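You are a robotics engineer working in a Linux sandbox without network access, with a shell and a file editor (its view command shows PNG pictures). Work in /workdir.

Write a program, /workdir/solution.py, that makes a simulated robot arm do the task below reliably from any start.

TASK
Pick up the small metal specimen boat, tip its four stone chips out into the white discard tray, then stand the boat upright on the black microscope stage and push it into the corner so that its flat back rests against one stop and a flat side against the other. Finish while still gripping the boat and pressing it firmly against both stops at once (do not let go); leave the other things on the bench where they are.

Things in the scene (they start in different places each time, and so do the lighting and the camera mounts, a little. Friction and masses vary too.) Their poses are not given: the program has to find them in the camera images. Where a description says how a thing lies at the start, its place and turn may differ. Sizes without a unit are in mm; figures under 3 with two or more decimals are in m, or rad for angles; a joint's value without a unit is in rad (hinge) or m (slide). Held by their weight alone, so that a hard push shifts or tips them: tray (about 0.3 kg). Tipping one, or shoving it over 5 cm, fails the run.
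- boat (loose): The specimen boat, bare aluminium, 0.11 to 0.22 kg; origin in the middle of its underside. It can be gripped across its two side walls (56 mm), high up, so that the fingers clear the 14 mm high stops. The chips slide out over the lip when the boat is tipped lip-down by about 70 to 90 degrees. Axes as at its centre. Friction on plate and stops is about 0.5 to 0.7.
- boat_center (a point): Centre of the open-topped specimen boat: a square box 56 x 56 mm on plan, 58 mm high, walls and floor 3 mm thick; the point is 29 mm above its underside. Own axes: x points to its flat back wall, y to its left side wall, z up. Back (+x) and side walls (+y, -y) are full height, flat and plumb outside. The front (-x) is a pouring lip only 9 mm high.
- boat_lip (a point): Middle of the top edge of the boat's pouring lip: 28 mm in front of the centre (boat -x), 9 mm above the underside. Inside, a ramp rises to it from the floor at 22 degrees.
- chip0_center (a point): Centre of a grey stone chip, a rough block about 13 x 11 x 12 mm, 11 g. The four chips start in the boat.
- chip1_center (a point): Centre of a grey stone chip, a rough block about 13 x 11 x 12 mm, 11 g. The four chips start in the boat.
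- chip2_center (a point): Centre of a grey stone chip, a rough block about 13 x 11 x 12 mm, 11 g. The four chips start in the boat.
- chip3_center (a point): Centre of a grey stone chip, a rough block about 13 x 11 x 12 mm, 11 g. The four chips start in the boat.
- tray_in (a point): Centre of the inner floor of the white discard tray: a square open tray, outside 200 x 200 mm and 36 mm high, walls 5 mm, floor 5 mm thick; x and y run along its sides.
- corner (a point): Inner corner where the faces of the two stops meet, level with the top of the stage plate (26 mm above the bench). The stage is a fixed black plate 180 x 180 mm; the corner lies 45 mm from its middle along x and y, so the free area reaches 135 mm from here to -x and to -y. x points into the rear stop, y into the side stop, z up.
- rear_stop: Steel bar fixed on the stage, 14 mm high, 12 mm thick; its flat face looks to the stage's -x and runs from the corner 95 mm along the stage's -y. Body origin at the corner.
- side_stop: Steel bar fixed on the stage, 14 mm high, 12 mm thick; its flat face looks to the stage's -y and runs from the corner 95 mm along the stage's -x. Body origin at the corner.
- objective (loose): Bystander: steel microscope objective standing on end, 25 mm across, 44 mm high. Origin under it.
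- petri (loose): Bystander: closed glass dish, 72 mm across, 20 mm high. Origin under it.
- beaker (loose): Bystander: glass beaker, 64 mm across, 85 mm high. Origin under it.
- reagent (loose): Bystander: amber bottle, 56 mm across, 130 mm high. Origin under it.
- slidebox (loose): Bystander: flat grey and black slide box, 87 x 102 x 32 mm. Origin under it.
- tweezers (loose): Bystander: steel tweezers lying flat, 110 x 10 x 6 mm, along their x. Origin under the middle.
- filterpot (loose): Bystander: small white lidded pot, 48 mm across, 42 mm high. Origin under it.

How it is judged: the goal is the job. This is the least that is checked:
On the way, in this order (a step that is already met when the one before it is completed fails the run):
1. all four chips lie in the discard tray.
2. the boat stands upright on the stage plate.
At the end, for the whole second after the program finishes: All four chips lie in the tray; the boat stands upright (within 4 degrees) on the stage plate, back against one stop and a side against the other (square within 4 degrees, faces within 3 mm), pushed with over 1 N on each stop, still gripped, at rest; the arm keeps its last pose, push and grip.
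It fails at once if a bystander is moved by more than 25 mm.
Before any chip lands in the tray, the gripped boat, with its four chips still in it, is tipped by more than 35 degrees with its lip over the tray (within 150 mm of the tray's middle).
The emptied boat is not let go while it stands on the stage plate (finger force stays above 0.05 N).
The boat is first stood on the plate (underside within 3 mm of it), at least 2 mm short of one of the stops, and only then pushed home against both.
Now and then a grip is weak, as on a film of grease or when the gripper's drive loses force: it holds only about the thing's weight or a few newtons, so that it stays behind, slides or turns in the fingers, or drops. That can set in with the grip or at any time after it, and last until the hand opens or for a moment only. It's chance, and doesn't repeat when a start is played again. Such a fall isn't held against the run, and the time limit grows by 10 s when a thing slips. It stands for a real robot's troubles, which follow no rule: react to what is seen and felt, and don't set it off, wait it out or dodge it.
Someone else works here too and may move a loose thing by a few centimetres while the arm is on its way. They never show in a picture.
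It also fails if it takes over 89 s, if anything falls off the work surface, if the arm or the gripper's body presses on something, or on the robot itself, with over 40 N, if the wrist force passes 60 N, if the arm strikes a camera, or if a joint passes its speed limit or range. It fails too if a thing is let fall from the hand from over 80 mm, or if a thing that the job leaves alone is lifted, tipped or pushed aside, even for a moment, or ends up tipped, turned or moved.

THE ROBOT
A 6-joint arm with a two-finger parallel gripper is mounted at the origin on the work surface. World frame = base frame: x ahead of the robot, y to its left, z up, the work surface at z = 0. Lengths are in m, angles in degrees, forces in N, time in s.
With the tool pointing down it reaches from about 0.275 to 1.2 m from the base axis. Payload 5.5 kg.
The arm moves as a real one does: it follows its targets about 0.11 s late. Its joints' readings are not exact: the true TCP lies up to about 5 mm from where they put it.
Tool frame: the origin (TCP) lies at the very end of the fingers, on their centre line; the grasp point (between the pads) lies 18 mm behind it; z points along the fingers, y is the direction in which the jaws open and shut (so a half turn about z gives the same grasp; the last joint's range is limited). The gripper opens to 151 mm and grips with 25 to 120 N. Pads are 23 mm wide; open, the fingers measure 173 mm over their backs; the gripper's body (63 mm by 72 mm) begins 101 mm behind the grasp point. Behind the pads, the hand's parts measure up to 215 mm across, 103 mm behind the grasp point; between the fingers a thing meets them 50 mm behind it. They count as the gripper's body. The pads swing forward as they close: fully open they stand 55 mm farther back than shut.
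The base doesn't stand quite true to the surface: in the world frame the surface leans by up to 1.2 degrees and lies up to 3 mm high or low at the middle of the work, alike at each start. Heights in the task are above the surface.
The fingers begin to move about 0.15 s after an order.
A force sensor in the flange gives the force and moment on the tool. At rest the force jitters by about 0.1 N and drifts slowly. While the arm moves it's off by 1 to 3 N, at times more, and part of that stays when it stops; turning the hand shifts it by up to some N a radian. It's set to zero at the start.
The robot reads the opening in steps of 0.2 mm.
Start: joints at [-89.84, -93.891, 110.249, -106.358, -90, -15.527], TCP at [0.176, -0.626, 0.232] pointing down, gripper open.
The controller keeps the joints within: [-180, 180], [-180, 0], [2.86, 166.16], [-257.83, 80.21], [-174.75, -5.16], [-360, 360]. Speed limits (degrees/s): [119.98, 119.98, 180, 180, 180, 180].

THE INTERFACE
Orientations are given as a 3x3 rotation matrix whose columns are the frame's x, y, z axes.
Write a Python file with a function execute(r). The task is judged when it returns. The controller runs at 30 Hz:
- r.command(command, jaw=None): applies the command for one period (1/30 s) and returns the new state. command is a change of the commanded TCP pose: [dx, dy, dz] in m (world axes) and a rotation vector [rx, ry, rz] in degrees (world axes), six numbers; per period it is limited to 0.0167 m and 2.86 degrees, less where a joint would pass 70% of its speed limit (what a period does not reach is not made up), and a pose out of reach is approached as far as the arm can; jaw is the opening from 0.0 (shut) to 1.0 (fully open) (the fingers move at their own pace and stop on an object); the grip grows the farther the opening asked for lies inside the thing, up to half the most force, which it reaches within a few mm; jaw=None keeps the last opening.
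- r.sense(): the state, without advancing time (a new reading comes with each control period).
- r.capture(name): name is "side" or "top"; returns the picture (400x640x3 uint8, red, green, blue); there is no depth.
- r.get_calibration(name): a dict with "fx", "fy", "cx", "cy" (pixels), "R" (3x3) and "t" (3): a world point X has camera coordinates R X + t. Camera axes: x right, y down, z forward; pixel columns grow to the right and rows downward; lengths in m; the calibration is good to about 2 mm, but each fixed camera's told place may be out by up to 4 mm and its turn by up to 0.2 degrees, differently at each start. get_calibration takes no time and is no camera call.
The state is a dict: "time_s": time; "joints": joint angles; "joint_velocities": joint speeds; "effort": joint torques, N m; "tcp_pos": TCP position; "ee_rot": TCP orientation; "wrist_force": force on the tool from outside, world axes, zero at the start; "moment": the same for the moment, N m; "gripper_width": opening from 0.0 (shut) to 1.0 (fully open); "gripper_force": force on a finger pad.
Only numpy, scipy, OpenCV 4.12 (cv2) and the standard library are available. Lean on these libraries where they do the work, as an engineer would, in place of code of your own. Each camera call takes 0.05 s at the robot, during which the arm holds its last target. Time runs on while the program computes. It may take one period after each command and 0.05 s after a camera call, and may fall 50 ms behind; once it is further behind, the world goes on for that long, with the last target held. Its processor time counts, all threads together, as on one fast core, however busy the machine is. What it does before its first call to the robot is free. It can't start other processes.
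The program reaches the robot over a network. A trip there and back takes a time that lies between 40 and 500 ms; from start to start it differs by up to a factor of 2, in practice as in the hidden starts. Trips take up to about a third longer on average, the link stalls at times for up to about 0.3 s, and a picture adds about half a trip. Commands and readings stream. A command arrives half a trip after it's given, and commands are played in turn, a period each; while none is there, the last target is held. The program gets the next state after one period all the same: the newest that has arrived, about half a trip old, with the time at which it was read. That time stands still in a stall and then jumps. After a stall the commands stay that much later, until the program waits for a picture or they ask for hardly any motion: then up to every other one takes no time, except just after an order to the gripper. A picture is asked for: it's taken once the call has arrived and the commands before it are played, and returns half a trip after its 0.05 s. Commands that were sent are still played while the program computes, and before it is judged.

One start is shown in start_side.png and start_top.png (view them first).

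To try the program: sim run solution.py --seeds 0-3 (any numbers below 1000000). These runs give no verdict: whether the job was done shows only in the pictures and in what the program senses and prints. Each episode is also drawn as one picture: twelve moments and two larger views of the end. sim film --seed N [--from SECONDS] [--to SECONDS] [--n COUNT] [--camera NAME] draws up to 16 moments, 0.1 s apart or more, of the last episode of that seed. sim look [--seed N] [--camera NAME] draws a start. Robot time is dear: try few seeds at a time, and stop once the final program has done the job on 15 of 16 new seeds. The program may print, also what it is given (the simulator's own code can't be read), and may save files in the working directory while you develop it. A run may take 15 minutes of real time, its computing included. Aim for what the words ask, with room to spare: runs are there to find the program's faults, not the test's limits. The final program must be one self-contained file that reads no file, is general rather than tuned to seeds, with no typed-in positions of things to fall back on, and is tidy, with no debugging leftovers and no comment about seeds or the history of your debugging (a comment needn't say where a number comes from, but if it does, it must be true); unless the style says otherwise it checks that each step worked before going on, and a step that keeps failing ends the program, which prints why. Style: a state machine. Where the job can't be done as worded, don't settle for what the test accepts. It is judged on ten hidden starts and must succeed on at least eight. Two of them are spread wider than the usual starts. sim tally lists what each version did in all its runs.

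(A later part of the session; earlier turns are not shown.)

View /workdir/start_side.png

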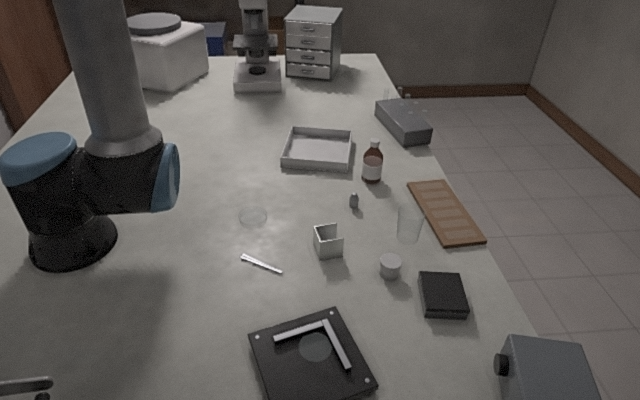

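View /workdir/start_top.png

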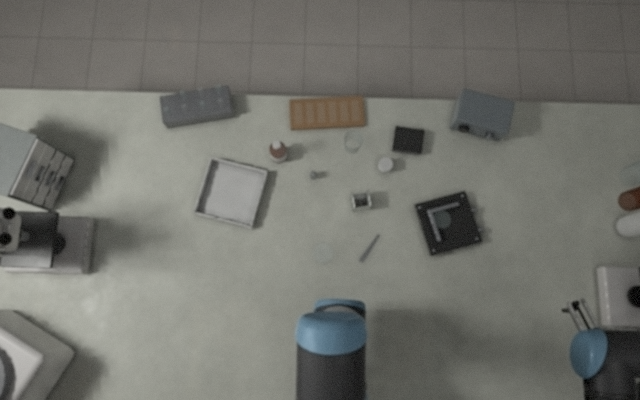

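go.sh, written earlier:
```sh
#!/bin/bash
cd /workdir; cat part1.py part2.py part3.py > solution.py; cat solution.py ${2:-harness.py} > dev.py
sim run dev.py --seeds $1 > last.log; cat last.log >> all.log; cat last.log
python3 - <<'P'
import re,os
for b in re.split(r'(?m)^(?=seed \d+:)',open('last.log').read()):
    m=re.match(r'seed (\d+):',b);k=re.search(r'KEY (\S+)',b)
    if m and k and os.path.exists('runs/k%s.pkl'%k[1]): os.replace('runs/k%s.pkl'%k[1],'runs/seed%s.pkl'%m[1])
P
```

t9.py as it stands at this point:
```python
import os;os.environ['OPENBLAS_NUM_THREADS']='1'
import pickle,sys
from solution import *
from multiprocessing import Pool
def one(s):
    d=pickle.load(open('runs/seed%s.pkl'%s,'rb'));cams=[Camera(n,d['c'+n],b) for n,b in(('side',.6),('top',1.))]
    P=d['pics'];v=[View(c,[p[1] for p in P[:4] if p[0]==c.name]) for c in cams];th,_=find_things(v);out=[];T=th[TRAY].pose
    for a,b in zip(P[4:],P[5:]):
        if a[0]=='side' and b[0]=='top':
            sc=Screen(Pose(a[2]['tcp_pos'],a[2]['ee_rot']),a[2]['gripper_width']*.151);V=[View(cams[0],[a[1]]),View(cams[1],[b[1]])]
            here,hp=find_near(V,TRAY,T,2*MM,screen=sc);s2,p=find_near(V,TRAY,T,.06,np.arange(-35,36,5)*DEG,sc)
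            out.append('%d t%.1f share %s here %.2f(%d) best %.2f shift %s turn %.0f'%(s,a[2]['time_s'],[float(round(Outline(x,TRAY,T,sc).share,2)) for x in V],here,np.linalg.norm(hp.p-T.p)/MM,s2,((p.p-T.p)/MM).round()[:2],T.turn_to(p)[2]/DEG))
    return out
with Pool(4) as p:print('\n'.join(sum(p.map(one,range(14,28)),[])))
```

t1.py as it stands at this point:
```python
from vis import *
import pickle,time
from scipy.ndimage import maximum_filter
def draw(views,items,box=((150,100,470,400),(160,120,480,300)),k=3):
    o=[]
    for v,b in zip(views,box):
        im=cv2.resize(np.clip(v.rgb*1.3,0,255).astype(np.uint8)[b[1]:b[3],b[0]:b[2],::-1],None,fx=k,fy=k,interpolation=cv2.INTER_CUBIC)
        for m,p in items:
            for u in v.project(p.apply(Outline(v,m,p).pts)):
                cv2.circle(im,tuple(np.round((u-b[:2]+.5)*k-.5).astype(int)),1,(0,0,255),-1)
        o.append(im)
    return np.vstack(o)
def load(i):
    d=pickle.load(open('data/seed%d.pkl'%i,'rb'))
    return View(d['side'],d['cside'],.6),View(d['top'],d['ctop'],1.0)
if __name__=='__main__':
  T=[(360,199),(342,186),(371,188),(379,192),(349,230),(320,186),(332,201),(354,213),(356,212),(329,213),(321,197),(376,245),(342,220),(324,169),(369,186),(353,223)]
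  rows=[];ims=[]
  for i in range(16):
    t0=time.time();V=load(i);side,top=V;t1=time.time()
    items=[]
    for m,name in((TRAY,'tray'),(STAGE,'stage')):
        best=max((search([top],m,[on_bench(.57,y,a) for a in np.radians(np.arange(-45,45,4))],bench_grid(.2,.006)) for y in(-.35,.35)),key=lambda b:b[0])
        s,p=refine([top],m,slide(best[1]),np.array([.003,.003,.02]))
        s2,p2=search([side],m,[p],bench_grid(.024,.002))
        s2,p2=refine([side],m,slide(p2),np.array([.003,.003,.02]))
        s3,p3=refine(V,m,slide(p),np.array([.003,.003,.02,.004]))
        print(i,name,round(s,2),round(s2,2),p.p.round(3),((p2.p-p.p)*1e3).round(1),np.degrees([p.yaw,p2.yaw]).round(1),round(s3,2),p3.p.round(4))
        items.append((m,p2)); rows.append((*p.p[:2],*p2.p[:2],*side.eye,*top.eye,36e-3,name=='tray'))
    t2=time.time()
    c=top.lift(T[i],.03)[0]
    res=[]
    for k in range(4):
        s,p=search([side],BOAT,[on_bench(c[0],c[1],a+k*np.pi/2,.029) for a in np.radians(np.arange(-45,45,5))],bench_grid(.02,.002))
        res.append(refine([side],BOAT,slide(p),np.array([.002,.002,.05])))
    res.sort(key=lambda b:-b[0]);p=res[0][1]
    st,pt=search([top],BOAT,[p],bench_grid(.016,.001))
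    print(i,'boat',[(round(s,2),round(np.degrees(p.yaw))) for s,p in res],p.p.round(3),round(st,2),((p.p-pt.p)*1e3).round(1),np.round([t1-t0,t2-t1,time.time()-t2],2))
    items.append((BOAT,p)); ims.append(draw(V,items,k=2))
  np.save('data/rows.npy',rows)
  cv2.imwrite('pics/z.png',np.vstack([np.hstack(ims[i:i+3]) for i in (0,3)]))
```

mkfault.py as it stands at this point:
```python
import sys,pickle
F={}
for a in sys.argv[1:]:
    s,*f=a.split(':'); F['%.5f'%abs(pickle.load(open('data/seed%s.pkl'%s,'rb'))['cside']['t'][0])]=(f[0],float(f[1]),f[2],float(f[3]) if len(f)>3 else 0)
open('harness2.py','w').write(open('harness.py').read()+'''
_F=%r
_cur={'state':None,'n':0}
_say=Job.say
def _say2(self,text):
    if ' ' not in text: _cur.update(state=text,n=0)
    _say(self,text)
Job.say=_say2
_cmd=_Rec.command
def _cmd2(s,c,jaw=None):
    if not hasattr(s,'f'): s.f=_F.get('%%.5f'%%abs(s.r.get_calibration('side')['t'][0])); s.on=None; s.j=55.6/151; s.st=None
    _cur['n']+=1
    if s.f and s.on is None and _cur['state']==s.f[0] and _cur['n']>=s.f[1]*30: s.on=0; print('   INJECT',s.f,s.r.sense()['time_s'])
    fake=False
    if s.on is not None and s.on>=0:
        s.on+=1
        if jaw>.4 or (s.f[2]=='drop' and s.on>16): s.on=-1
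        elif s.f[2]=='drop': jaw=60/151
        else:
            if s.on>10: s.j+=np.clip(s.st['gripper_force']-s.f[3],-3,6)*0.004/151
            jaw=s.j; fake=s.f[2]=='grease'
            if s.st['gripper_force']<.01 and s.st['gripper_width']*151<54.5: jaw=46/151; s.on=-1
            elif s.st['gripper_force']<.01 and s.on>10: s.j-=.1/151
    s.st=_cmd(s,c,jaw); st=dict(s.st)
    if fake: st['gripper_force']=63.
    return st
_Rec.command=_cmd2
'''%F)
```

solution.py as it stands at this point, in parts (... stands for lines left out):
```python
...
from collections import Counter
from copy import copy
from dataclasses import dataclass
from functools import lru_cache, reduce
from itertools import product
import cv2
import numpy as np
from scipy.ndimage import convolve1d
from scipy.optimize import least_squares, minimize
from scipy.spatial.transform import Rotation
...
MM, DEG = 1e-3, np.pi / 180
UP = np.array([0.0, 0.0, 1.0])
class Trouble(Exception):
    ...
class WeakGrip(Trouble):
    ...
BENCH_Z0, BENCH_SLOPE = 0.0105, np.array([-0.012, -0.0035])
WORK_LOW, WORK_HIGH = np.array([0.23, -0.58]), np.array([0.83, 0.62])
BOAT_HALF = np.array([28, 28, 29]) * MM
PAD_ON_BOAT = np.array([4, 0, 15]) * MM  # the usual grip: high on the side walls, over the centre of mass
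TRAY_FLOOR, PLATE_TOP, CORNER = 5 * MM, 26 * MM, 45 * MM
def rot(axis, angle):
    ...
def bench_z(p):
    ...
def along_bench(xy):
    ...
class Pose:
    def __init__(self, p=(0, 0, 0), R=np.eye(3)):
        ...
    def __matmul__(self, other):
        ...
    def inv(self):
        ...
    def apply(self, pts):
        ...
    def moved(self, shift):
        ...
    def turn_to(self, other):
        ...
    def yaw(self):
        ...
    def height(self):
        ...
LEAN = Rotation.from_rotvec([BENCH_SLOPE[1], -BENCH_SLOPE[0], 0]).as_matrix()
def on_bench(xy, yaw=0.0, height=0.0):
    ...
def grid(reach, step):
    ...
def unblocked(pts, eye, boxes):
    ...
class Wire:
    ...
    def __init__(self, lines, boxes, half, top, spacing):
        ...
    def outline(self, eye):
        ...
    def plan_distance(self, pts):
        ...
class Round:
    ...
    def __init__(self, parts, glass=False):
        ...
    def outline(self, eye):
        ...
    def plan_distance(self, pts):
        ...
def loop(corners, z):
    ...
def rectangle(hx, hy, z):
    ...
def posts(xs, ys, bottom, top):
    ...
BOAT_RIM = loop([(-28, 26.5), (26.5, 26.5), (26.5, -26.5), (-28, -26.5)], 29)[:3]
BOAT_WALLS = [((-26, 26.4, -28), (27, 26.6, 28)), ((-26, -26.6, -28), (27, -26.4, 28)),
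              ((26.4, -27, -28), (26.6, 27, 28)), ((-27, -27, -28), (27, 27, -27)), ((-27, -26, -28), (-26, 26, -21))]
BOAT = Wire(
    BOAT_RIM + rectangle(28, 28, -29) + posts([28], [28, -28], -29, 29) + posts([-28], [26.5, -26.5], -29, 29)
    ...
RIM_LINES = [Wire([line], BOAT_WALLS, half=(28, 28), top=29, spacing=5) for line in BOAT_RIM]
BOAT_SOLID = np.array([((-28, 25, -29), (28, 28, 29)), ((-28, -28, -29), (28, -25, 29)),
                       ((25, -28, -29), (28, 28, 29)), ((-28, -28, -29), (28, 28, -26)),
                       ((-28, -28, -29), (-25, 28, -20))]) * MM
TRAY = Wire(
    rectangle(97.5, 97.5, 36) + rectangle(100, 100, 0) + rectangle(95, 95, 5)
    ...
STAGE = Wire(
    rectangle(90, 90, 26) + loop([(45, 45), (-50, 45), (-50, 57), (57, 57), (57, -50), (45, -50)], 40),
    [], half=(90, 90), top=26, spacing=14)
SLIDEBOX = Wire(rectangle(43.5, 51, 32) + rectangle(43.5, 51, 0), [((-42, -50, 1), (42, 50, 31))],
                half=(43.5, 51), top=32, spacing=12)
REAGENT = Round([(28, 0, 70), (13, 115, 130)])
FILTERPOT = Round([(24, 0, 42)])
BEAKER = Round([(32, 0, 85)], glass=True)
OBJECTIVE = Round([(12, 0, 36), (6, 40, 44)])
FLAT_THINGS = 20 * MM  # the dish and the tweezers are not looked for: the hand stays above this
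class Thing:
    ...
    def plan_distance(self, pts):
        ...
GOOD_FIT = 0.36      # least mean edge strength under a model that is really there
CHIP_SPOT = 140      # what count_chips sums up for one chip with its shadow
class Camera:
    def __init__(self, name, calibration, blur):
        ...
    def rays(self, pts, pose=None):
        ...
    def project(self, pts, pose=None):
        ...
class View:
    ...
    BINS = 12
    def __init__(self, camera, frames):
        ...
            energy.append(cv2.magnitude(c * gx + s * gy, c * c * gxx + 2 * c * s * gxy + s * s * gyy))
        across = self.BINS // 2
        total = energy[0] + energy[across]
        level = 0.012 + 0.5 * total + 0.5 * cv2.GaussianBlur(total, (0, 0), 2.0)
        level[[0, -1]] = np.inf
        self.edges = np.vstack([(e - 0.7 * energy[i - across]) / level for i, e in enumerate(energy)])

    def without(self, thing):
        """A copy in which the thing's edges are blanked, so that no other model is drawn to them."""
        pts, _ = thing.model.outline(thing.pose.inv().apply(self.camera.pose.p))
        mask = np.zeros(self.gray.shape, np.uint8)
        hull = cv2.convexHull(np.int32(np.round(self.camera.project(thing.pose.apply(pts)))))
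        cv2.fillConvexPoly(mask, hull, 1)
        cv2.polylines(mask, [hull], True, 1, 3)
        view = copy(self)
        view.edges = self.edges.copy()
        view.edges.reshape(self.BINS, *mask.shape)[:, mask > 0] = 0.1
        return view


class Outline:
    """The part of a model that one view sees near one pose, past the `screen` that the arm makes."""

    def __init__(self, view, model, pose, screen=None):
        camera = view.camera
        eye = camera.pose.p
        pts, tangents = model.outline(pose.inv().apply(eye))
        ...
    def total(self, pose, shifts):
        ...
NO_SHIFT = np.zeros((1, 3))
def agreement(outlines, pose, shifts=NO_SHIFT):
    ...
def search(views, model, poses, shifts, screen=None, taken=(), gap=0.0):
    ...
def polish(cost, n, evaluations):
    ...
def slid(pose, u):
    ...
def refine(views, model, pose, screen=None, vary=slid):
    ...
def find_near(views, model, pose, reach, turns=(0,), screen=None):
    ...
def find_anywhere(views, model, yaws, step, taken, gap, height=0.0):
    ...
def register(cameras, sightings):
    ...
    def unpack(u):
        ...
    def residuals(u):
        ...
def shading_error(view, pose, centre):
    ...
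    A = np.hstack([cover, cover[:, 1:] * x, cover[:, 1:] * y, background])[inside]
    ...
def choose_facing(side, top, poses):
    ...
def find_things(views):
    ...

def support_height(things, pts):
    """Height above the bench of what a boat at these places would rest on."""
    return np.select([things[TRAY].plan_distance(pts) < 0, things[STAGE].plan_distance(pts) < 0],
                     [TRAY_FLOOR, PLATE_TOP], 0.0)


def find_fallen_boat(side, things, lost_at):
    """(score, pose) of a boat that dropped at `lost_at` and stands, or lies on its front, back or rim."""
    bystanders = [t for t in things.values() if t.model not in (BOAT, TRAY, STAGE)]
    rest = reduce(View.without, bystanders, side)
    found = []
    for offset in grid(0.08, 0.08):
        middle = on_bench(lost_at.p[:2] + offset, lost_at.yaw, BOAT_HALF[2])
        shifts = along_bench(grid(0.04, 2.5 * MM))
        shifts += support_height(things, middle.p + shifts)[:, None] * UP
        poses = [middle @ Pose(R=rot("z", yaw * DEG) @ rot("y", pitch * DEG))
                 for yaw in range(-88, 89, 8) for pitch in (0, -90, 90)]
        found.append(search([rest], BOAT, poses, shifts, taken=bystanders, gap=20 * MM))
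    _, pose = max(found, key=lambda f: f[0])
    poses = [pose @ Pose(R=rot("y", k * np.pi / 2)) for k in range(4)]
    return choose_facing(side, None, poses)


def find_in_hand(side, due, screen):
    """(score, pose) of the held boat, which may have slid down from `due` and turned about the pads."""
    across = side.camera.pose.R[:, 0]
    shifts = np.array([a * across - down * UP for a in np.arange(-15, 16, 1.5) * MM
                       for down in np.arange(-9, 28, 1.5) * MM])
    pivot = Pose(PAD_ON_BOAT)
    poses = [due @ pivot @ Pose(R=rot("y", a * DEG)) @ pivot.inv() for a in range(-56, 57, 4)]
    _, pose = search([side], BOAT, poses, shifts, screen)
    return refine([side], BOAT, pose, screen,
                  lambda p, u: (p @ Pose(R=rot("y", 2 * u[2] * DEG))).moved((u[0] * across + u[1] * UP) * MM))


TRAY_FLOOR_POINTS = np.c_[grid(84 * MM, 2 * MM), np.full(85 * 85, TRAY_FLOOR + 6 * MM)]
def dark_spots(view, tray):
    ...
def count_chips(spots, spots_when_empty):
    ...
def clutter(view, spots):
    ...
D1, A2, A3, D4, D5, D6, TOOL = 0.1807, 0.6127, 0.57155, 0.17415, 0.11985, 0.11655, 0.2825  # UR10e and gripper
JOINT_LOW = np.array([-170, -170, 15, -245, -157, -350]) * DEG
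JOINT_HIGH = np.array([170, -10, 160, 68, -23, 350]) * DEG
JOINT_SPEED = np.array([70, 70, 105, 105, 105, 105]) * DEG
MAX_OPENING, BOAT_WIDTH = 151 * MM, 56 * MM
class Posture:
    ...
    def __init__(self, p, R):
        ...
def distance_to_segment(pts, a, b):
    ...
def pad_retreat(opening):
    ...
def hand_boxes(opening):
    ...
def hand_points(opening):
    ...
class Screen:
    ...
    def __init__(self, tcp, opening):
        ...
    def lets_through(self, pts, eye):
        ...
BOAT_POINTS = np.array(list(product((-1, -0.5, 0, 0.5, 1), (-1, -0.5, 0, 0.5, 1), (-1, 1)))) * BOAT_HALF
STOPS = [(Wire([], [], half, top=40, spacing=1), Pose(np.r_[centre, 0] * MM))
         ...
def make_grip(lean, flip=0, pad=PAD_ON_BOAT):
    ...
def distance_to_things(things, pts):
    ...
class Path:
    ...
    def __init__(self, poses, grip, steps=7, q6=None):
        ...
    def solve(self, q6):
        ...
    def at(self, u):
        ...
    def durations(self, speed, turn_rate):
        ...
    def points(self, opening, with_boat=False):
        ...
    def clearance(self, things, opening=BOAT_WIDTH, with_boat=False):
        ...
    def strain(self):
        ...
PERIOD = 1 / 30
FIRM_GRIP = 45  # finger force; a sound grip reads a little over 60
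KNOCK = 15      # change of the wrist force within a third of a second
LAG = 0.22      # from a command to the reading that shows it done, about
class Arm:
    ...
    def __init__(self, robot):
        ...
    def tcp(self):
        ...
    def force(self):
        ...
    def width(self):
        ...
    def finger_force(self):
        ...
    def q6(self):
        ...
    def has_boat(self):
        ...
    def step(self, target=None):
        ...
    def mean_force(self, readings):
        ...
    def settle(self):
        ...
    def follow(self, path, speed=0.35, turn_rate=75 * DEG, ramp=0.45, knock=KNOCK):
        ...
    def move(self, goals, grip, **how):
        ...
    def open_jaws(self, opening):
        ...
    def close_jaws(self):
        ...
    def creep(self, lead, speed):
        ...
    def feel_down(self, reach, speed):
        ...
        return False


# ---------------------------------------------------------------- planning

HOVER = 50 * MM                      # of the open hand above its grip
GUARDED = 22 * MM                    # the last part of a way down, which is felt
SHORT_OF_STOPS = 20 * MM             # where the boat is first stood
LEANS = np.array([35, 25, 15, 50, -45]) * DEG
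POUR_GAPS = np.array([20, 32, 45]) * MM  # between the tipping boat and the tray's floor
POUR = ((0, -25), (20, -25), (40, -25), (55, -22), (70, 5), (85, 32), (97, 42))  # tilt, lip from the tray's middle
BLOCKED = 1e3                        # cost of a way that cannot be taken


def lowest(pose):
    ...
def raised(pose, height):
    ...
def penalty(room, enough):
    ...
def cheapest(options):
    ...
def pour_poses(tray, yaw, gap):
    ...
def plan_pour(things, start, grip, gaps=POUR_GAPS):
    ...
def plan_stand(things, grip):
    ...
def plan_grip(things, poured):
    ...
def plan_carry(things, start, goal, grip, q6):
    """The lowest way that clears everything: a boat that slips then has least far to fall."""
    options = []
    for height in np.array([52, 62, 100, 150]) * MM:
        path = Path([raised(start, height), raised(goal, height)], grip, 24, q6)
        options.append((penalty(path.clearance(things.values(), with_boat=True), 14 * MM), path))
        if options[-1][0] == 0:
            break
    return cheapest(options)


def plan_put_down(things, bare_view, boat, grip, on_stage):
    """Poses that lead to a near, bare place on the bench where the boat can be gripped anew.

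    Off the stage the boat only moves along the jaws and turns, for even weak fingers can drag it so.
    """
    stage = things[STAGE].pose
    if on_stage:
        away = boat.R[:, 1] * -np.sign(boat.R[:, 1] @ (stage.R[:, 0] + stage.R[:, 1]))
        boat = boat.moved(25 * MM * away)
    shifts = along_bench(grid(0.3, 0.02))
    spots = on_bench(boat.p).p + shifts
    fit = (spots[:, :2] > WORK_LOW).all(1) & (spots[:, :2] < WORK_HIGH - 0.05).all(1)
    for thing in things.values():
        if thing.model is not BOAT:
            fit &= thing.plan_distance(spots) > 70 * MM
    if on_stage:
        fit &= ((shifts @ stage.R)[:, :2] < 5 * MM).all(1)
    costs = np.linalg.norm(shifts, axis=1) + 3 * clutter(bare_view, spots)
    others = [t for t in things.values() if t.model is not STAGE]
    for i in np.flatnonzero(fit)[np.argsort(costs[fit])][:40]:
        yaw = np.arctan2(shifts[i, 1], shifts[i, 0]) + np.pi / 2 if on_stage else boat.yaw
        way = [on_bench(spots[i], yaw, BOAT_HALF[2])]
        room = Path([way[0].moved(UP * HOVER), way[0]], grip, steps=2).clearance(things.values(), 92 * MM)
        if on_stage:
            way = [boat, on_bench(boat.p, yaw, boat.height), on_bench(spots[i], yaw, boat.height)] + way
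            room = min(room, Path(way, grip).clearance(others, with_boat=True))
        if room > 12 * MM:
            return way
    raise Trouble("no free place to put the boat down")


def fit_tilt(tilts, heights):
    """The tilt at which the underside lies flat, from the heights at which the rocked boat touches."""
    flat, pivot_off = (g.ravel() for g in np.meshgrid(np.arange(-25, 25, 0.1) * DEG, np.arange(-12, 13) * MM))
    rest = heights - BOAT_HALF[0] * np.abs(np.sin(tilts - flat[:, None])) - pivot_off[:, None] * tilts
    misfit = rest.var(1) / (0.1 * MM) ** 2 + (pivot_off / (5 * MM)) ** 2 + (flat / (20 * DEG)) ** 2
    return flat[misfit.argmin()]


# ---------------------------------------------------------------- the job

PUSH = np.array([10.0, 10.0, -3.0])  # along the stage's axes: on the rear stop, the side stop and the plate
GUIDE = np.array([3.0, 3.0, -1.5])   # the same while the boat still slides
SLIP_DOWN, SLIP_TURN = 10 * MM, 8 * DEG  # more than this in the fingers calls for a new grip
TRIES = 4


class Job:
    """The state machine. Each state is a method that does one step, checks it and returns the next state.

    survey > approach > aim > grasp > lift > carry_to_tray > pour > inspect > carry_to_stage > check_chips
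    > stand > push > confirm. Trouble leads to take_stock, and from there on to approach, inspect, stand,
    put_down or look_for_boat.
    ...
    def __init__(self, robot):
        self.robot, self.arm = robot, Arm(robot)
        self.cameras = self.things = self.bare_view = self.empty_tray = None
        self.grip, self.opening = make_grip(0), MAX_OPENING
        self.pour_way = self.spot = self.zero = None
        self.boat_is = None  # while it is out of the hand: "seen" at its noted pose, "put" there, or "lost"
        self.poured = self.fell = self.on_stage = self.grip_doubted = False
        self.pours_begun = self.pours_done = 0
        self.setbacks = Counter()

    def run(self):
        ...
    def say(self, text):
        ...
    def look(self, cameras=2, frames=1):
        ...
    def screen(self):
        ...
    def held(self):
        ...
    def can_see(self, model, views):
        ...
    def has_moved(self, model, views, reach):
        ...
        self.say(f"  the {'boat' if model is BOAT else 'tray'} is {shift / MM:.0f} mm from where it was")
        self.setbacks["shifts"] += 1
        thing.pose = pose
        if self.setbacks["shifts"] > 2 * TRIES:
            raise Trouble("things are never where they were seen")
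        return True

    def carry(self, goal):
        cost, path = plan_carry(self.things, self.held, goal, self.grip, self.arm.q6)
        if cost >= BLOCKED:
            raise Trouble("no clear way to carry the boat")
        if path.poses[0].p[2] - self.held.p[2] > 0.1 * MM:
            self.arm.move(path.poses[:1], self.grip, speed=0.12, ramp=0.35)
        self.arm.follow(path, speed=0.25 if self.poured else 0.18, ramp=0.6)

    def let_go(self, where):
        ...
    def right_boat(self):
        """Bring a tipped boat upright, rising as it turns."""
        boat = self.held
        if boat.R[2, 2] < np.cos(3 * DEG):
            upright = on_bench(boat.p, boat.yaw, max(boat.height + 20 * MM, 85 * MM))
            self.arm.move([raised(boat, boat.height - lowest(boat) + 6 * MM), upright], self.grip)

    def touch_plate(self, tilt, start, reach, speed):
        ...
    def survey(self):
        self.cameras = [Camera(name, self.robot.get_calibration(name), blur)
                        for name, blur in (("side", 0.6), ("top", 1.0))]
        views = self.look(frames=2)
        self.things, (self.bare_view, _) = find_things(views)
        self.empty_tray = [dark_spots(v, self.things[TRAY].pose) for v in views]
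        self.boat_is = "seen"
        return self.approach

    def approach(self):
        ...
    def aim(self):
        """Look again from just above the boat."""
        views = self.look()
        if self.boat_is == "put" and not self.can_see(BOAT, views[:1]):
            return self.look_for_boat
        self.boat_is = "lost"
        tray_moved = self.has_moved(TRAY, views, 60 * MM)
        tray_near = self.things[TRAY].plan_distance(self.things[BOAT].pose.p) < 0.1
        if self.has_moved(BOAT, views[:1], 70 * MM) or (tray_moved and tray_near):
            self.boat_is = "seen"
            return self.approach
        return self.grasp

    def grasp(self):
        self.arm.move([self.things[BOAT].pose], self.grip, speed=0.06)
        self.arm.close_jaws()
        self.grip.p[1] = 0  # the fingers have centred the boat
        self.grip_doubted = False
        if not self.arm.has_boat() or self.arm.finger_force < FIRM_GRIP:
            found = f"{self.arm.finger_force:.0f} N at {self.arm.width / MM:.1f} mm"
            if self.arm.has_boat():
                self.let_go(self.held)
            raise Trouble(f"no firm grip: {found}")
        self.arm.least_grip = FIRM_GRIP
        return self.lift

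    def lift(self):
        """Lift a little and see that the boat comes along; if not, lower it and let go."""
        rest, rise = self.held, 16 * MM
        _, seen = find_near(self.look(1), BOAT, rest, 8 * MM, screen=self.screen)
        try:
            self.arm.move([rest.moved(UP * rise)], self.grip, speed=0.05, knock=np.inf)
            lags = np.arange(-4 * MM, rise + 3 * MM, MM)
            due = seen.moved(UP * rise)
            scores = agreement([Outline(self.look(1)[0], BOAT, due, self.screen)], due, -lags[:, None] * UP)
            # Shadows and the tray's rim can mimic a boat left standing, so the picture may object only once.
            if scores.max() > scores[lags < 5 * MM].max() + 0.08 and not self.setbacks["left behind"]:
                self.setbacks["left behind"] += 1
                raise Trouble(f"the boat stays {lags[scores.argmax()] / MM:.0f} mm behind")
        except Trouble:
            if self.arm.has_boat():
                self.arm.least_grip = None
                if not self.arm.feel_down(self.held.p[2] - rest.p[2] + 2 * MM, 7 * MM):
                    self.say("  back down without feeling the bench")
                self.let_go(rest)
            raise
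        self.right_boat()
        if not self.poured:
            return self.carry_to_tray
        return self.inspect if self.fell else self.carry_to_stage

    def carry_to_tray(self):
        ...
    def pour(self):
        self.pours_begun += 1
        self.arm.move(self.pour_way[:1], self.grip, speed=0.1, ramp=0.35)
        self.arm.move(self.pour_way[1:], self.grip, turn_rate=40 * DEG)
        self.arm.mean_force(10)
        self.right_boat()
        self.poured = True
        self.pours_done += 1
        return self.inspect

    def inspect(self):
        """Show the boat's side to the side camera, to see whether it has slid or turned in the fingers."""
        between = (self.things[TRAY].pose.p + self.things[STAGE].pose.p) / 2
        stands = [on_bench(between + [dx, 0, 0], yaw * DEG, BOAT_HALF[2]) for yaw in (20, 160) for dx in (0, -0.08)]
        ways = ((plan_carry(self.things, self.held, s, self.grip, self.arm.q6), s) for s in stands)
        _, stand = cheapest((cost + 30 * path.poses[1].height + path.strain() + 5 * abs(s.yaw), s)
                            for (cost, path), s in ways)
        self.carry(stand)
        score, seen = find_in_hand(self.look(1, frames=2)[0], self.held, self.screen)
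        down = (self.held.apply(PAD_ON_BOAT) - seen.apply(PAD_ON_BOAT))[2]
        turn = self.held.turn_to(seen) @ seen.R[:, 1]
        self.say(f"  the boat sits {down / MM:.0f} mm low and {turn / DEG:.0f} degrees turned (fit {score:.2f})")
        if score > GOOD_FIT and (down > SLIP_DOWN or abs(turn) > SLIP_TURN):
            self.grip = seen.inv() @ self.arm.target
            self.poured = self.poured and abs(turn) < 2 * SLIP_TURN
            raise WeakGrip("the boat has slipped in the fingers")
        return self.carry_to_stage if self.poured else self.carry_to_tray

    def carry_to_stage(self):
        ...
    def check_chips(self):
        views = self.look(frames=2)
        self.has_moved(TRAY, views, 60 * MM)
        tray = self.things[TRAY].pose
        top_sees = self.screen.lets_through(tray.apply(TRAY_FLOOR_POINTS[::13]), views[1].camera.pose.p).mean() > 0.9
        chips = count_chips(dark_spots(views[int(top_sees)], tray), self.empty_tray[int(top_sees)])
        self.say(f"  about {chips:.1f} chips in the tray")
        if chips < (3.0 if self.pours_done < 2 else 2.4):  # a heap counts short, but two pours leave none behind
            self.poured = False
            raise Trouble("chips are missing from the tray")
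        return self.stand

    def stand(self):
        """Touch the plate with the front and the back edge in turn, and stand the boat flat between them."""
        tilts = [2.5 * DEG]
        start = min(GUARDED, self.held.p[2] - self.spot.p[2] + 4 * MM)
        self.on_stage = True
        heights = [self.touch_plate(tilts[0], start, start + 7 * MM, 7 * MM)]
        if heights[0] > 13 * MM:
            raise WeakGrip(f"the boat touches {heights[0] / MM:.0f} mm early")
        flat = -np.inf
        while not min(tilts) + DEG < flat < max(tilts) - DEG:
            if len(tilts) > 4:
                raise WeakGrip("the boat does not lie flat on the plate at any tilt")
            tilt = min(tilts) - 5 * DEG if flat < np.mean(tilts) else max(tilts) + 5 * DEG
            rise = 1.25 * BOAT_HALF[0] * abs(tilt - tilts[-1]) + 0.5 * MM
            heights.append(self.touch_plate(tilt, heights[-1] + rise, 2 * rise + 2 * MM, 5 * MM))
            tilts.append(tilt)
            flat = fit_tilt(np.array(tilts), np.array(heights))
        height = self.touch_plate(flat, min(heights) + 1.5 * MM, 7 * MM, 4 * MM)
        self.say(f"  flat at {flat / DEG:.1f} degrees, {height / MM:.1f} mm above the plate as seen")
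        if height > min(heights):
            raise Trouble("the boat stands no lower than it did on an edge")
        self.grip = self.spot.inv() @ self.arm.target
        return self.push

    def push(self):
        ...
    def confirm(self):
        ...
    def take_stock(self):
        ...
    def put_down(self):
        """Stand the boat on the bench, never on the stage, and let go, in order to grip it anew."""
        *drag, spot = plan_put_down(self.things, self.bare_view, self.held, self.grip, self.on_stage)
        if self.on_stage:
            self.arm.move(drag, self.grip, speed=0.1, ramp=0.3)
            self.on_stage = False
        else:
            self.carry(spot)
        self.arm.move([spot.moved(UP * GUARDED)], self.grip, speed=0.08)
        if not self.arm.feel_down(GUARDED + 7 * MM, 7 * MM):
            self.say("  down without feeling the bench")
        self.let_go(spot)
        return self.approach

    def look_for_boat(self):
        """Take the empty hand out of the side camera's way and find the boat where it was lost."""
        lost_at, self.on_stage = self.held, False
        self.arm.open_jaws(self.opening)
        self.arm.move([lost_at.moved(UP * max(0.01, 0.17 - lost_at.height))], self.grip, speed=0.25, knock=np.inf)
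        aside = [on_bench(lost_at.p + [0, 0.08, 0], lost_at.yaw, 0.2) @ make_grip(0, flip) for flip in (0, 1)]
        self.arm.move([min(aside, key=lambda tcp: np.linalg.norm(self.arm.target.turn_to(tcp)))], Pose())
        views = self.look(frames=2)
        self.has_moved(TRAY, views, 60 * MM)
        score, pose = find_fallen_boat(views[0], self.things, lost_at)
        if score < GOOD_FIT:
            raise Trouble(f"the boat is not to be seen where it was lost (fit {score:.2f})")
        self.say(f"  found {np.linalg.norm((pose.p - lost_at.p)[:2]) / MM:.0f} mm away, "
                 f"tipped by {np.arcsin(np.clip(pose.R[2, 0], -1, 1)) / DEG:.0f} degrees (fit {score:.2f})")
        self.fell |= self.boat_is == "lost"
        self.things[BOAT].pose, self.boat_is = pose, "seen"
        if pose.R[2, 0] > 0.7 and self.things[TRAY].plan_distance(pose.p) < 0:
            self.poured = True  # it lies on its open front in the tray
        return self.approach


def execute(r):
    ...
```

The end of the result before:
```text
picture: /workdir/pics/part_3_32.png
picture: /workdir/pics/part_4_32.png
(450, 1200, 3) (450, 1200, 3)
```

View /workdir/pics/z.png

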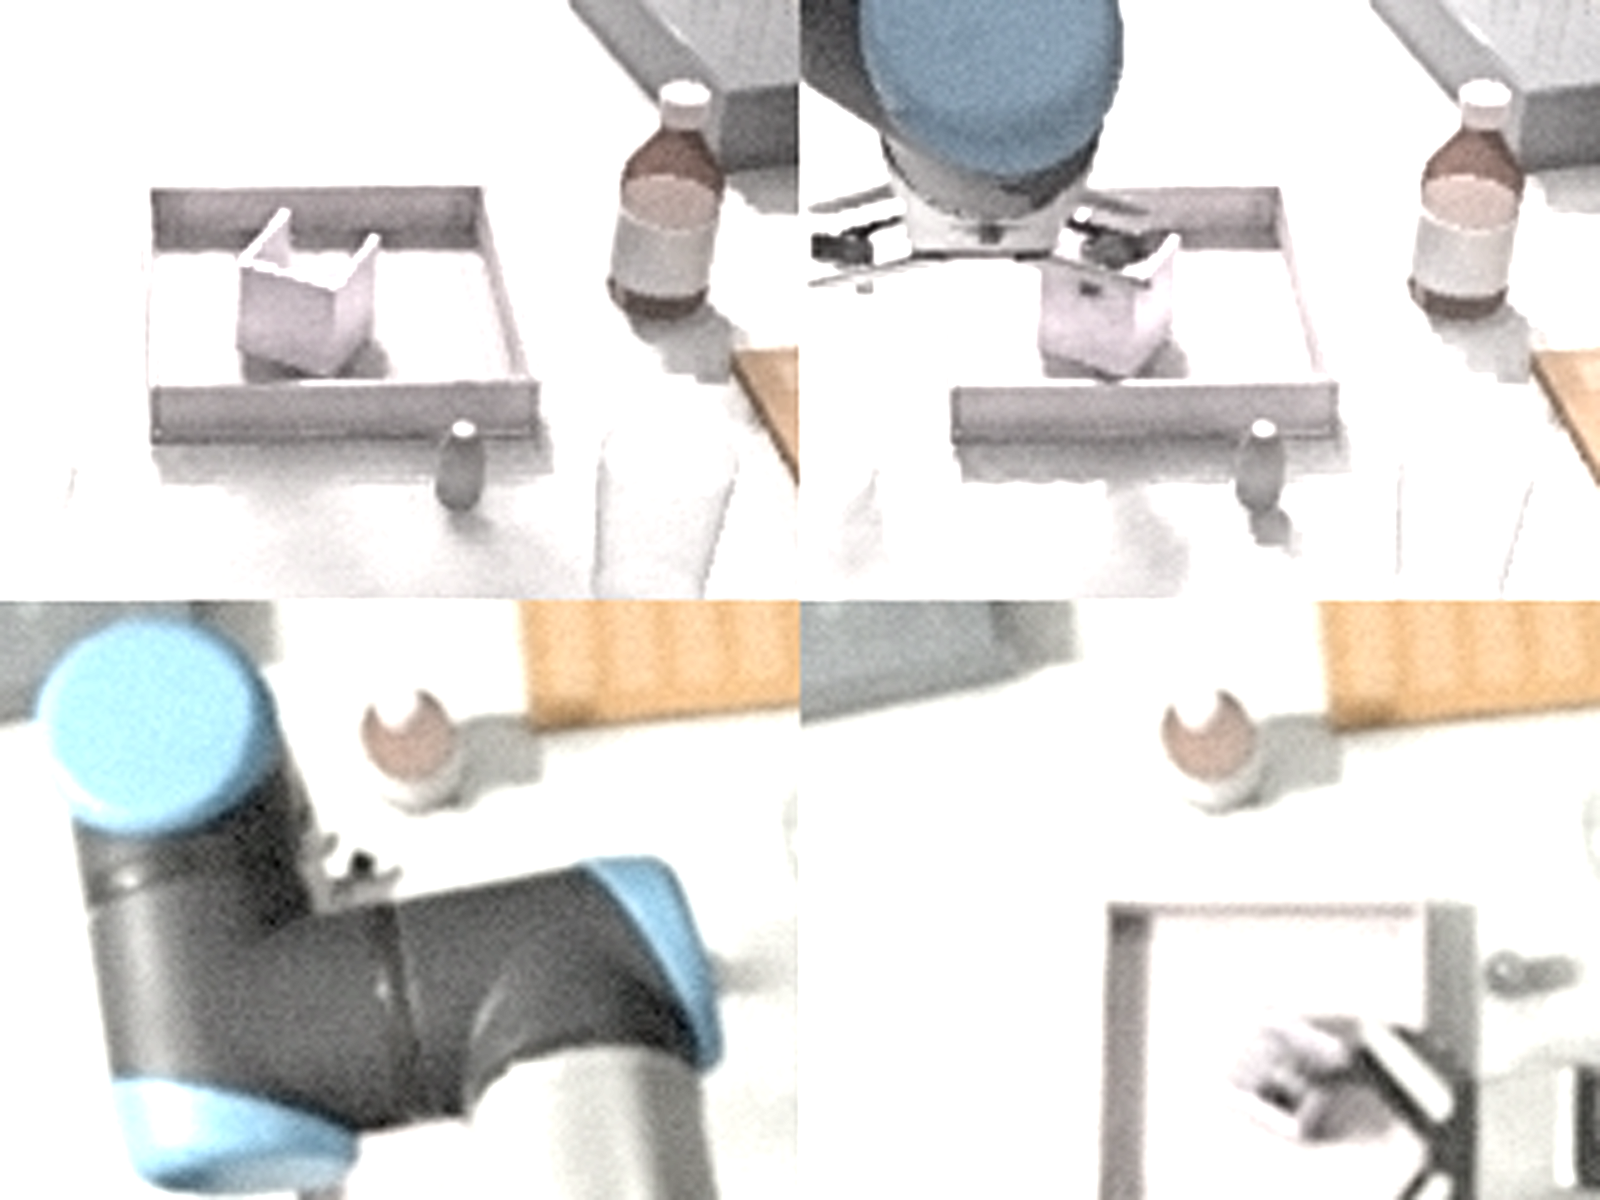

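```bash
cd /workdir; python3 - <<'E'
def rep(a,b):
    global t
    assert a in t,a
    t=t.replace(a,b)
t=open('part1.py').read()
a=t.index("    def without"); b=t.index("class Outline")
t=t[:a]+'''    def without(self, thing, solid=True):
        """A copy with the thing's whole shape, or only its lines, blanked, so that no other model is drawn to it."""
        pts, tangents = thing.model.outline(thing.pose.inv().apply(self.camera.pose.p))
        strokes = pts[:, None] + tangents[:, None] * np.array([[-8 * MM], [8 * MM]]) * (not solid)
        strokes = np.int32(np.round(self.camera.project(thing.pose.apply(strokes))))
        mask = np.zeros(self.gray.shape, np.uint8)
        if solid:
            strokes = [cv2.convexHull(strokes[:, 0].copy())]
            cv2.fillConvexPoly(mask, strokes[0], 1)
        cv2.polylines(mask, list(strokes), solid, 1, 3 if solid else 2)
        view = copy(self)
        view.edges = self.edges.copy()
        view.edges.reshape(self.BINS, *mask.shape)[:, mask > 0] = 0.1
        return view


'''+t[b:]
a=t.index("def find_fallen_boat"); b=t.index("def find_in_hand")
t=t[:a]+'''def find_fallen_boat(views, things, lost_at, screen):
    """(score, pose) of a boat that dropped at `lost_at` and stands, or lies on its front, back or rim."""
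    bystanders = [t for t in things.values() if t.model not in (BOAT, TRAY, STAGE)]
    rest = [reduce(View.without, bystanders, v).without(things[TRAY], False).without(things[STAGE], False)
            for v in views]
    found = []
    for offset in grid(0.08, 0.08):
        middle = on_bench(lost_at.p[:2] + offset, lost_at.yaw, BOAT_HALF[2])
        shifts = along_bench(grid(0.04, 3 * MM))
        shifts += support_height(things, middle.p + shifts)[:, None] * UP
        poses = [middle @ Pose(R=rot("z", yaw * DEG) @ rot("y", pitch * DEG))
                 for yaw in range(-80, 81, 10) for pitch in (0, -90, 90)]
        found.append(search(rest, BOAT, poses, shifts, screen, bystanders, 20 * MM))
    found.sort(key=lambda f: -f[0])
    _, pose = max((find_near(rest, BOAT, pose, 4 * MM, np.array([-4, 0, 4]) * DEG, screen) for _, pose in found[:3]),
                  key=lambda f: f[0])
    top = views[1] if Outline(views[1], BOAT, pose, screen).share > 0.95 else None
    return choose_facing(views[0], top, [pose @ Pose(R=rot("y", k * np.pi / 2)) for k in range(4)])


'''+t[b:]
open('part1.py','w').write(t)

t=open('part3.py').read()
rep("np.array([52, 62, 100, 150])","np.array([60, 100, 150])")
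rep("SHORT_OF_STOPS = 20","HIGH = 125 * MM                      # of the boat's centre where even a dangling boat clears the tray\nSHORT_OF_STOPS = 20")
rep("upright = on_bench(boat.p, boat.yaw, max(boat.height + 20 * MM, 85 * MM))","upright = on_bench(boat.p, boat.yaw, max(boat.height + 15 * MM, HIGH))")
rep("yaw * DEG, BOAT_HALF[2]) for yaw in (20, 160)","yaw * DEG, HIGH) for yaw in (20, 160)")
rep('''        self.carry(stand)
''','''        self.carry(stand, level=True)
''')
rep('''    def carry(self, goal):
        cost, path = plan_carry(self.things, self.held, goal, self.grip, self.arm.q6)
''','''    def carry(self, goal, level=False):
        start = self.held.moved(UP * max(0, goal.height - self.held.height) * level)
        cost, path = plan_carry(self.things, start, goal, self.grip, self.arm.q6)
''')
rep('''    for i in np.flatnonzero(fit)[np.argsort(costs[fit])][:40]:
        yaw = np.arctan2(shifts[i, 1], shifts[i, 0]) + np.pi / 2 if on_stage else boat.yaw
''','''    for i, choice in product(np.flatnonzero(fit)[np.argsort(costs[fit])][:30], range(1 + on_stage)):
        yaw = boat.yaw
        if on_stage:  # the hand should rather lean away from the side camera than hide the boat
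            heading = np.arctan2(shifts[i, 1], shifts[i, 0])
            yaw = sorted(heading + np.array([1, -1]) * np.pi / 2, key=lambda a: -np.cos(a - np.pi / 4))[choice]
''')
rep('''def fit_tilt''','''def plan_lookout(cameras, place, tcp):
    """A pose for the empty hand, near `tcp`, from which it hides little of `place` from the cameras."""
    area, options = on_bench(place.p).p + along_bench(grid(0.08, 0.04)), []
    for offset, flip in product(grid(0.24, 0.08), (0, 1)):
        goal = on_bench(place.p[:2] + offset, place.yaw, 0.2) @ make_grip(0, flip)
        if (goal.p[:2] > WORK_LOW + [0.15, 0.1]).all() and (goal.p[:2] < WORK_HIGH - [0, 0.1]).all():
            screen = Screen(goal, MAX_OPENING)
            hidden = [1 - screen.lets_through(area, c.pose.p).mean() for c in cameras]
            options.append((np.dot(hidden, [4, 1]) + np.linalg.norm(offset) + np.linalg.norm(tcp.turn_to(goal)), goal))
    return cheapest(options)[1]


def fit_tilt''')
rep("self.poured = self.fell = self.on_stage","self.poured = self.fell = self.dangling = self.on_stage")
rep('''        if self.has_moved(BOAT, views[:1], 70 * MM) or (tray_moved and tray_near):
''','''        if self.has_moved(BOAT, views[:1], 8 * MM if was_put else 70 * MM) or (tray_moved and tray_near):
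''')
rep('''        if self.boat_is == "put" and not self.can_see''','''        was_put = self.boat_is == "put"
        if was_put and not self.can_see''')
rep('''        self.arm.move([self.things[BOAT].pose], self.grip, speed=0.06)
''','''        felt = 32 * MM if self.fell else 0  # a fallen boat may lean on a chip or a rim
        self.arm.move([self.things[BOAT].pose.moved(UP * felt)], self.grip, speed=0.06)
        if felt and self.arm.feel_down(felt - 2 * MM, 8 * MM):
            raise Trouble("a finger has landed on something")
''')
rep("        if height > min(heights):","        if height > min(heights) + 0.7 * MM:")
rep('''            self.poured = self.poured and abs(turn) < 2 * SLIP_TURN
''','''            self.dangling = abs(turn) > 2 * SLIP_TURN
            self.poured = self.poured and not self.dangling
''')
rep('''        self.right_boat()
        return self.put_down if weak else self.inspect
''','''        if arm.finger_force < FIRM_GRIP and self.things[TRAY].plan_distance(self.held.p) < -50 * MM:
            return self.leave_in_tray
        self.right_boat()
        return self.put_down if weak else self.inspect

    def leave_in_tray(self):
        """Weak fingers would drop the boat on its way out of the tray: lower it as it is and let go."""
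        self.arm.least_grip = None
        self.arm.feel_down(self.held.height - lowest(self.held) - TRAY_FLOOR, 8 * MM)
        self.arm.open_jaws(self.opening)
        return self.look_for_boat
''')
rep('''        self.arm.move([spot.moved(UP * GUARDED)], self.grip, speed=0.08)
        if not self.arm.feel_down(GUARDED + 7 * MM, 7 * MM):
            self.say("  down without feeling the bench")
        self.let_go(spot)
        return self.approach''','''        felt = 2 * GUARDED if self.dangling else GUARDED
        self.arm.move([spot.moved(UP * felt)], self.grip, speed=0.1)
        if not self.arm.feel_down(felt + 7 * MM, 7 * MM):
            self.say("  down without feeling the bench")
        self.let_go(spot)
        if self.dangling:
            self.dangling, self.boat_is = False, "lost"
            return self.look_for_boat
        return self.approach''')
a=t.index("        aside = ["); b=t.index("        views = self.look(frames=2)\n        self.has_moved(TRAY, views, 60 * MM)\n        score")
t=t[:a]+"        self.arm.move([plan_lookout(self.cameras, lost_at, self.arm.target)], Pose())\n"+t[b:]
rep("find_fallen_boat(views[0], self.things, lost_at)","find_fallen_boat(views, self.things, lost_at, self.screen)")
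rep("out of the side camera's way","out of the cameras' way")
rep("put_down or look_for_boat","put_down, leave_in_tray or look_for_boat")
open('part3.py','w').write(t)
E
cat part1.py part2.py part3.py > solution.py
cat > t10.py <<'E'
import os;os.environ['OPENBLAS_NUM_THREADS']='1'
import pickle,time,solution as S
from solution import *
from multiprocessing import Pool
def one(i):
    d=pickle.load(open('data/seed%d.pkl'%i,'rb'))
    V=[View(Camera(n,d['c'+n],b),d[n]) for n,b in(('side',.6),('top',1.0))]
    th,rest=find_things(V);b=th[BOAT].pose;rg=np.random.default_rng(i)
    lost=on_bench(b.p[:2]+rg.uniform(-.07,.07,2),b.yaw+rg.uniform(-.5,.5),.08);t=time.time()
    s,p=find_fallen_boat(V,th,lost,None);t=time.time()-t
    return '%d %.2f %dmm %ddeg %.1fs'%(i,s,np.linalg.norm(p.p-b.p)/MM,np.linalg.norm(p.turn_to(b))/DEG,t)
with Pool(4) as p:print(' | '.join(p.map(one,range(56))))
E
python3 t10.py
python3 mkfault.py 34:lift:0.0:grease:0.4 29:pour:0.5:grease:2.5 32:pour:0.3:grease:1.2 35:pour:2.0:drive:1.5 36:inspect:1.0:drop 33:push:5.5:drive:3; sed -i 's/f\[1\]\*30: s.on=0/f[1]*30: s.on=0/' harness2.py; ./go.sh 32-36 harness2.py | grep -v -E "KEY|printed|drawn|s  (survey|aim|grasp|check_chips|confirm|take_stock|approach)$";./go.sh 29 harness2.py | grep -v -E "KEY|printed|s  (survey|aim|grasp|check_chips|confirm|take_stock|approach)$"
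```

```text
0 0.60 0mm 0deg 0.8s | 1 0.63 0mm 0deg 0.8s | 2 0.62 0mm 0deg 0.8s | 3 0.65 0mm 0deg 0.8s | 4 0.58 0mm 0deg 0.8s | 5 0.54 0mm 0deg 0.8s | 6 0.66 0mm 0deg 0.8s | 7 0.61 0mm 0deg 0.8s | 8 0.69 0mm 0deg 0.8s | 9 0.61 0mm 0deg 0.8s | 10 0.57 0mm 0deg 0.8s | 11 0.81 0mm 0deg 0.8s | 12 0.63 0mm 0deg 0.8s | 13 0.55 0mm 0deg 0.8s | 14 0.64 0mm 0deg 0.8s | 15 0.63 0mm 0deg 0.8s | 16 0.65 0mm 0deg 0.7s | 17 0.67 0mm 0deg 0.7s | 18 0.65 0mm 0deg 0.8s | 19 0.72 0mm 0deg 0.8s | 20 0.62 0mm 0deg 0.8s | 21 0.64 0mm 0deg 0.8s | 22 0.63 0mm 0deg 0.8s | 23 0.64 0mm 0deg 0.8s | 24 0.59 0mm 0deg 0.8s | 25 0.65 0mm 89deg 0.8s | 26 0.60 0mm 0deg 0.8s | 27 0.70 0mm 0deg 0.8s | 28 0.63 0mm 0deg 0.7s | 29 0.64 0mm 0deg 0.8s | 30 0.75 0mm 0deg 0.8s | 31 0.63 1mm 0deg 0.8s | 32 0.67 0mm 0deg 0.8s | 33 0.63 0mm 0deg 0.8s | 34 0.57 0mm 0deg 0.8s | 35 0.63 0mm 0deg 0.8s | 36 0.63 0mm 0deg 0.8s | 37 0.60 0mm 0deg 0.8s | 38 0.62 0mm 0deg 0.8s | 39 0.66 0mm 0deg 0.8s | 40 0.65 0mm 0deg 0.7s | 41 0.53 0mm 0deg 0.7s | 42 0.61 0mm 0deg 0.8s | 43 0.60 0mm 0deg 0.8s | 44 0.53 0mm 0deg 0.8s | 45 0.60 0mm 0deg 0.8s | 46 0.60 0mm 0deg 0.8s | 47 0.59 0mm 0deg 0.8s | 48 0.59 0mm 0deg 0.8s | 49 0.64 0mm 0deg 0.8s | 50 0.71 0mm 0deg 0.8s | 51 0.60 0mm 0deg 0.8s | 52 0.60 0mm 0deg 0.8s | 53 0.59 0mm 1deg 0.8s | 54 0.58 0mm 1deg 0.8s | 55 0.68 0mm 0deg 0.8s
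seed 32: ran (63.88 s, 5.97 s of it while the program computed)
  peaks (forces smoothed over 0.04 s; joint_speed as a share of its limit): {'wrist_N': 14.74, 'joint_speed': 0.49}
      0.0 s    lean 25 degrees, opening 92 mm
      9.9 s  lift
     10.9 s  carry_to_tray
     14.6 s  pour
       INJECT ('pour', 0.3, 'grease', 1.2) 15.2
     20.5 s  pour failed: finger force fell to 0 N at 54.2 mm
     20.9 s  look_for_boat
     23.3 s    found 7 mm away, tipped by 1 degrees (fit 0.55)
     23.3 s    lean 35 degrees, opening 92 mm
     33.0 s  lift
     34.0 s  carry_to_tray
     36.0 s  pour
     42.5 s  inspect
     44.8 s    the boat sits -2 mm low and -2 degrees turned (fit 0.68)
     44.8 s  carry_to_stage
     47.0 s    about 3.7 chips in the tray
     47.0 s  stand
     55.0 s    flat at -0.2 degrees, 0.3 mm above the plate as seen
     55.0 s  push
     62.1 s    home after 21.4 and 13.4 mm
     62.5 s  DONE: 8.6 N on the rear stop, 9.2 N on the side stop, 3.1 N on the plate, grip 64 N
seed 33: ran (75.1 s, 4.6 s of it while the program computed)
  peaks (forces smoothed over 0.04 s; joint_speed as a share of its limit): {'wrist_N': 12.38, 'joint_speed': 0.58}; upsets: ['tray was moved 18 mm at 6.6 s']
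      0.0 s    lean 35 degrees, opening 92 mm
      7.0 s    the tray is 18 mm from where it was
      7.0 s    lean 35 degrees, opening 92 mm
     12.1 s  lift
     13.1 s  carry_to_tray
     15.9 s  pour
     22.4 s  inspect
     24.2 s    the boat sits -0 mm low and -1 degrees turned (fit 0.47)
     24.2 s  carry_to_stage
     26.1 s    about 4.0 chips in the tray
     26.1 s  stand
     34.2 s    flat at -0.8 degrees, -1.5 mm above the plate as seen
     34.2 s  push
       INJECT ('push', 5.5, 'drive', 3.0) 39.6667
     39.9 s  push failed: finger force fell to 45 N at 55.3 mm
     41.7 s  put_down
     49.7 s    lean 35 degrees, opening 92 mm
     54.5 s  lift
     55.5 s  carry_to_stage
     58.4 s    about 3.9 chips in the tray
     58.4 s  stand
     66.5 s    flat at -0.4 degrees, -0.9 mm above the plate as seen
     66.5 s  push
     73.3 s    home after 19.9 and 19.6 mm
     73.7 s  DONE: 8.5 N on the rear stop, 9.0 N on the side stop, 3.4 N on the plate, grip 64 N
seed 34: ran (60.43 s, 5.86 s of it while the program computed)
  peaks (forces smoothed over 0.04 s; joint_speed as a share of its limit): {'wrist_N': 13.9, 'joint_speed': 0.58}
      0.0 s    lean 35 degrees, opening 92 mm
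      9.9 s  lift
       INJECT ('lift', 0.0, 'grease', 0.4) 10.05
     10.9 s  carry_to_tray
     12.6 s  carry_to_tray failed: finger force fell to 0 N at 54.2 mm
     12.9 s  look_for_boat
     15.7 s    found 29 mm away, tipped by 0 degrees (fit 0.59)
     15.7 s    lean 35 degrees, opening 92 mm
     25.6 s  lift
     26.7 s  carry_to_tray
     30.4 s  pour
     37.1 s  inspect
     39.3 s    the boat sits 1 mm low and 2 degrees turned (fit 0.65)
     39.3 s  carry_to_stage
     41.8 s    about 4.3 chips in the tray
     41.8 s  stand
     49.7 s    flat at -0.5 degrees, 2.1 mm above the plate as seen
     49.7 s  push
     58.6 s    home after 23.8 and 11.2 mm
     59.0 s  DONE: 8.5 N on the rear stop, 9.6 N on the side stop, 3.6 N on the plate, grip 64 N
seed 35: ran (77.91 s, 10.69 s of it while the program computed)
  peaks (forces smoothed over 0.04 s; joint_speed as a share of its limit): {'wrist_N': 16.05, 'joint_speed': 0.39}; upsets: ['tray was moved 22 mm at 12.8 s']
      0.0 s    lean 35 degrees, opening 92 mm
      9.8 s  lift
     10.9 s  carry_to_tray
     14.7 s    the tray is 23 mm from where it was
     14.7 s  carry_to_tray
     16.0 s  pour
       INJECT ('pour', 2.0, 'drive', 1.5) 18.2833
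     18.5 s  pour failed: finger force fell to 45 N at 55.3 mm
     18.8 s  leave_in_tray
     20.1 s  look_for_boat
     22.3 s    found 3 mm away, tipped by -1 degrees (fit 0.54)
     22.3 s    lean 35 degrees, opening 92 mm
     26.1 s    the boat is 86 mm from where it was
     26.1 s    lean 35 degrees, opening 92 mm
     35.1 s  grasp failed: no firm grip: 0 N at 48.0 mm
     35.4 s  look_for_boat
     38.2 s    found 87 mm away, tipped by -1 degrees (fit 0.55)
     38.2 s    lean 35 degrees, opening 92 mm
     41.8 s    the boat is 87 mm from where it was
     41.8 s    lean 35 degrees, opening 92 mm
     50.8 s  grasp failed: no firm grip: 0 N at 48.0 mm
     51.1 s  look_for_boat
     53.9 s    found 87 mm away, tipped by -1 degrees (fit 0.54)
     53.9 s    lean 35 degrees, opening 92 mm
     63.8 s  grasp failed: no firm grip: 61 N at 50.9 mm
     64.2 s  look_for_boat
     67.0 s    found 8 mm away, tipped by -1 degrees (fit 0.60)
     67.0 s    lean 35 degrees, opening 92 mm
     76.5 s  grasp failed: no firm grip: 0 N at 48.0 mm
     76.5 s  GIVING UP: grasp failed 4 times
seed 36: ran (28.85 s, 5.14 s of it while the program computed)
  peaks (forces smoothed over 0.04 s; joint_speed as a share of its limit): {'wrist_N': 10.68, 'joint_speed': 0.58}
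      0.0 s    lean 35 degrees, opening 92 mm
      9.5 s  lift
     10.5 s  carry_to_tray
     14.1 s  pour
     20.8 s  inspect
       INJECT ('inspect', 1.0, 'drop', 0) 21.7417
     22.0 s  inspect failed: finger force fell to 0 N at 58.6 mm
     22.3 s  look_for_boat
     24.6 s    found 72 mm away, tipped by 89 degrees (fit 0.78)
     24.6 s  approach failed: no room for the fingers round the boat
     26.8 s  approach failed: no room for the fingers round the boat
     27.1 s  approach failed: no room for the fingers round the boat
     27.5 s  approach failed: no room for the fingers round the boat
     27.5 s  GIVING UP: approach failed 4 times
5 run
seed 29: ran (75.77 s, 5.95 s of it while the program computed)
  peaks (forces smoothed over 0.04 s; joint_speed as a share of its limit): {'wrist_N': 15.06, 'joint_speed': 0.49}
      0.0 s    lean 25 degrees, opening 92 mm
      9.7 s  lift
     10.7 s  carry_to_tray
     14.0 s  pour
       INJECT ('pour', 0.5, 'grease', 2.5) 14.7833
     20.8 s  inspect
     22.6 s    the boat sits 30 mm low and 37 degrees turned (fit 0.60)
     22.6 s  inspect failed: the boat has slipped in the fingers
     24.5 s  put_down
     30.8 s  look_for_boat
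     33.0 s    found 52 mm away, tipped by -1 degrees (fit 0.64)
     33.0 s    lean 35 degrees, opening 92 mm
     42.7 s  lift
     43.7 s  carry_to_tray
     47.2 s  pour
     53.6 s  inspect
     55.5 s    the boat sits 0 mm low and 3 degrees turned (fit 0.65)
     55.5 s  carry_to_stage
     57.7 s    about 3.8 chips in the tray
     57.7 s  stand
     65.5 s    flat at -0.3 degrees, 1.1 mm above the plate as seen
     65.5 s  push
     73.9 s    home after 22.2 and 14.2 mm
     74.4 s  DONE: 8.4 N on the rear stop, 9.7 N on the side stop, 3.5 N on the plate, grip 64 N
seed 29 drawn, picture: /workdir/pics/film_104_29.png
1 run
```

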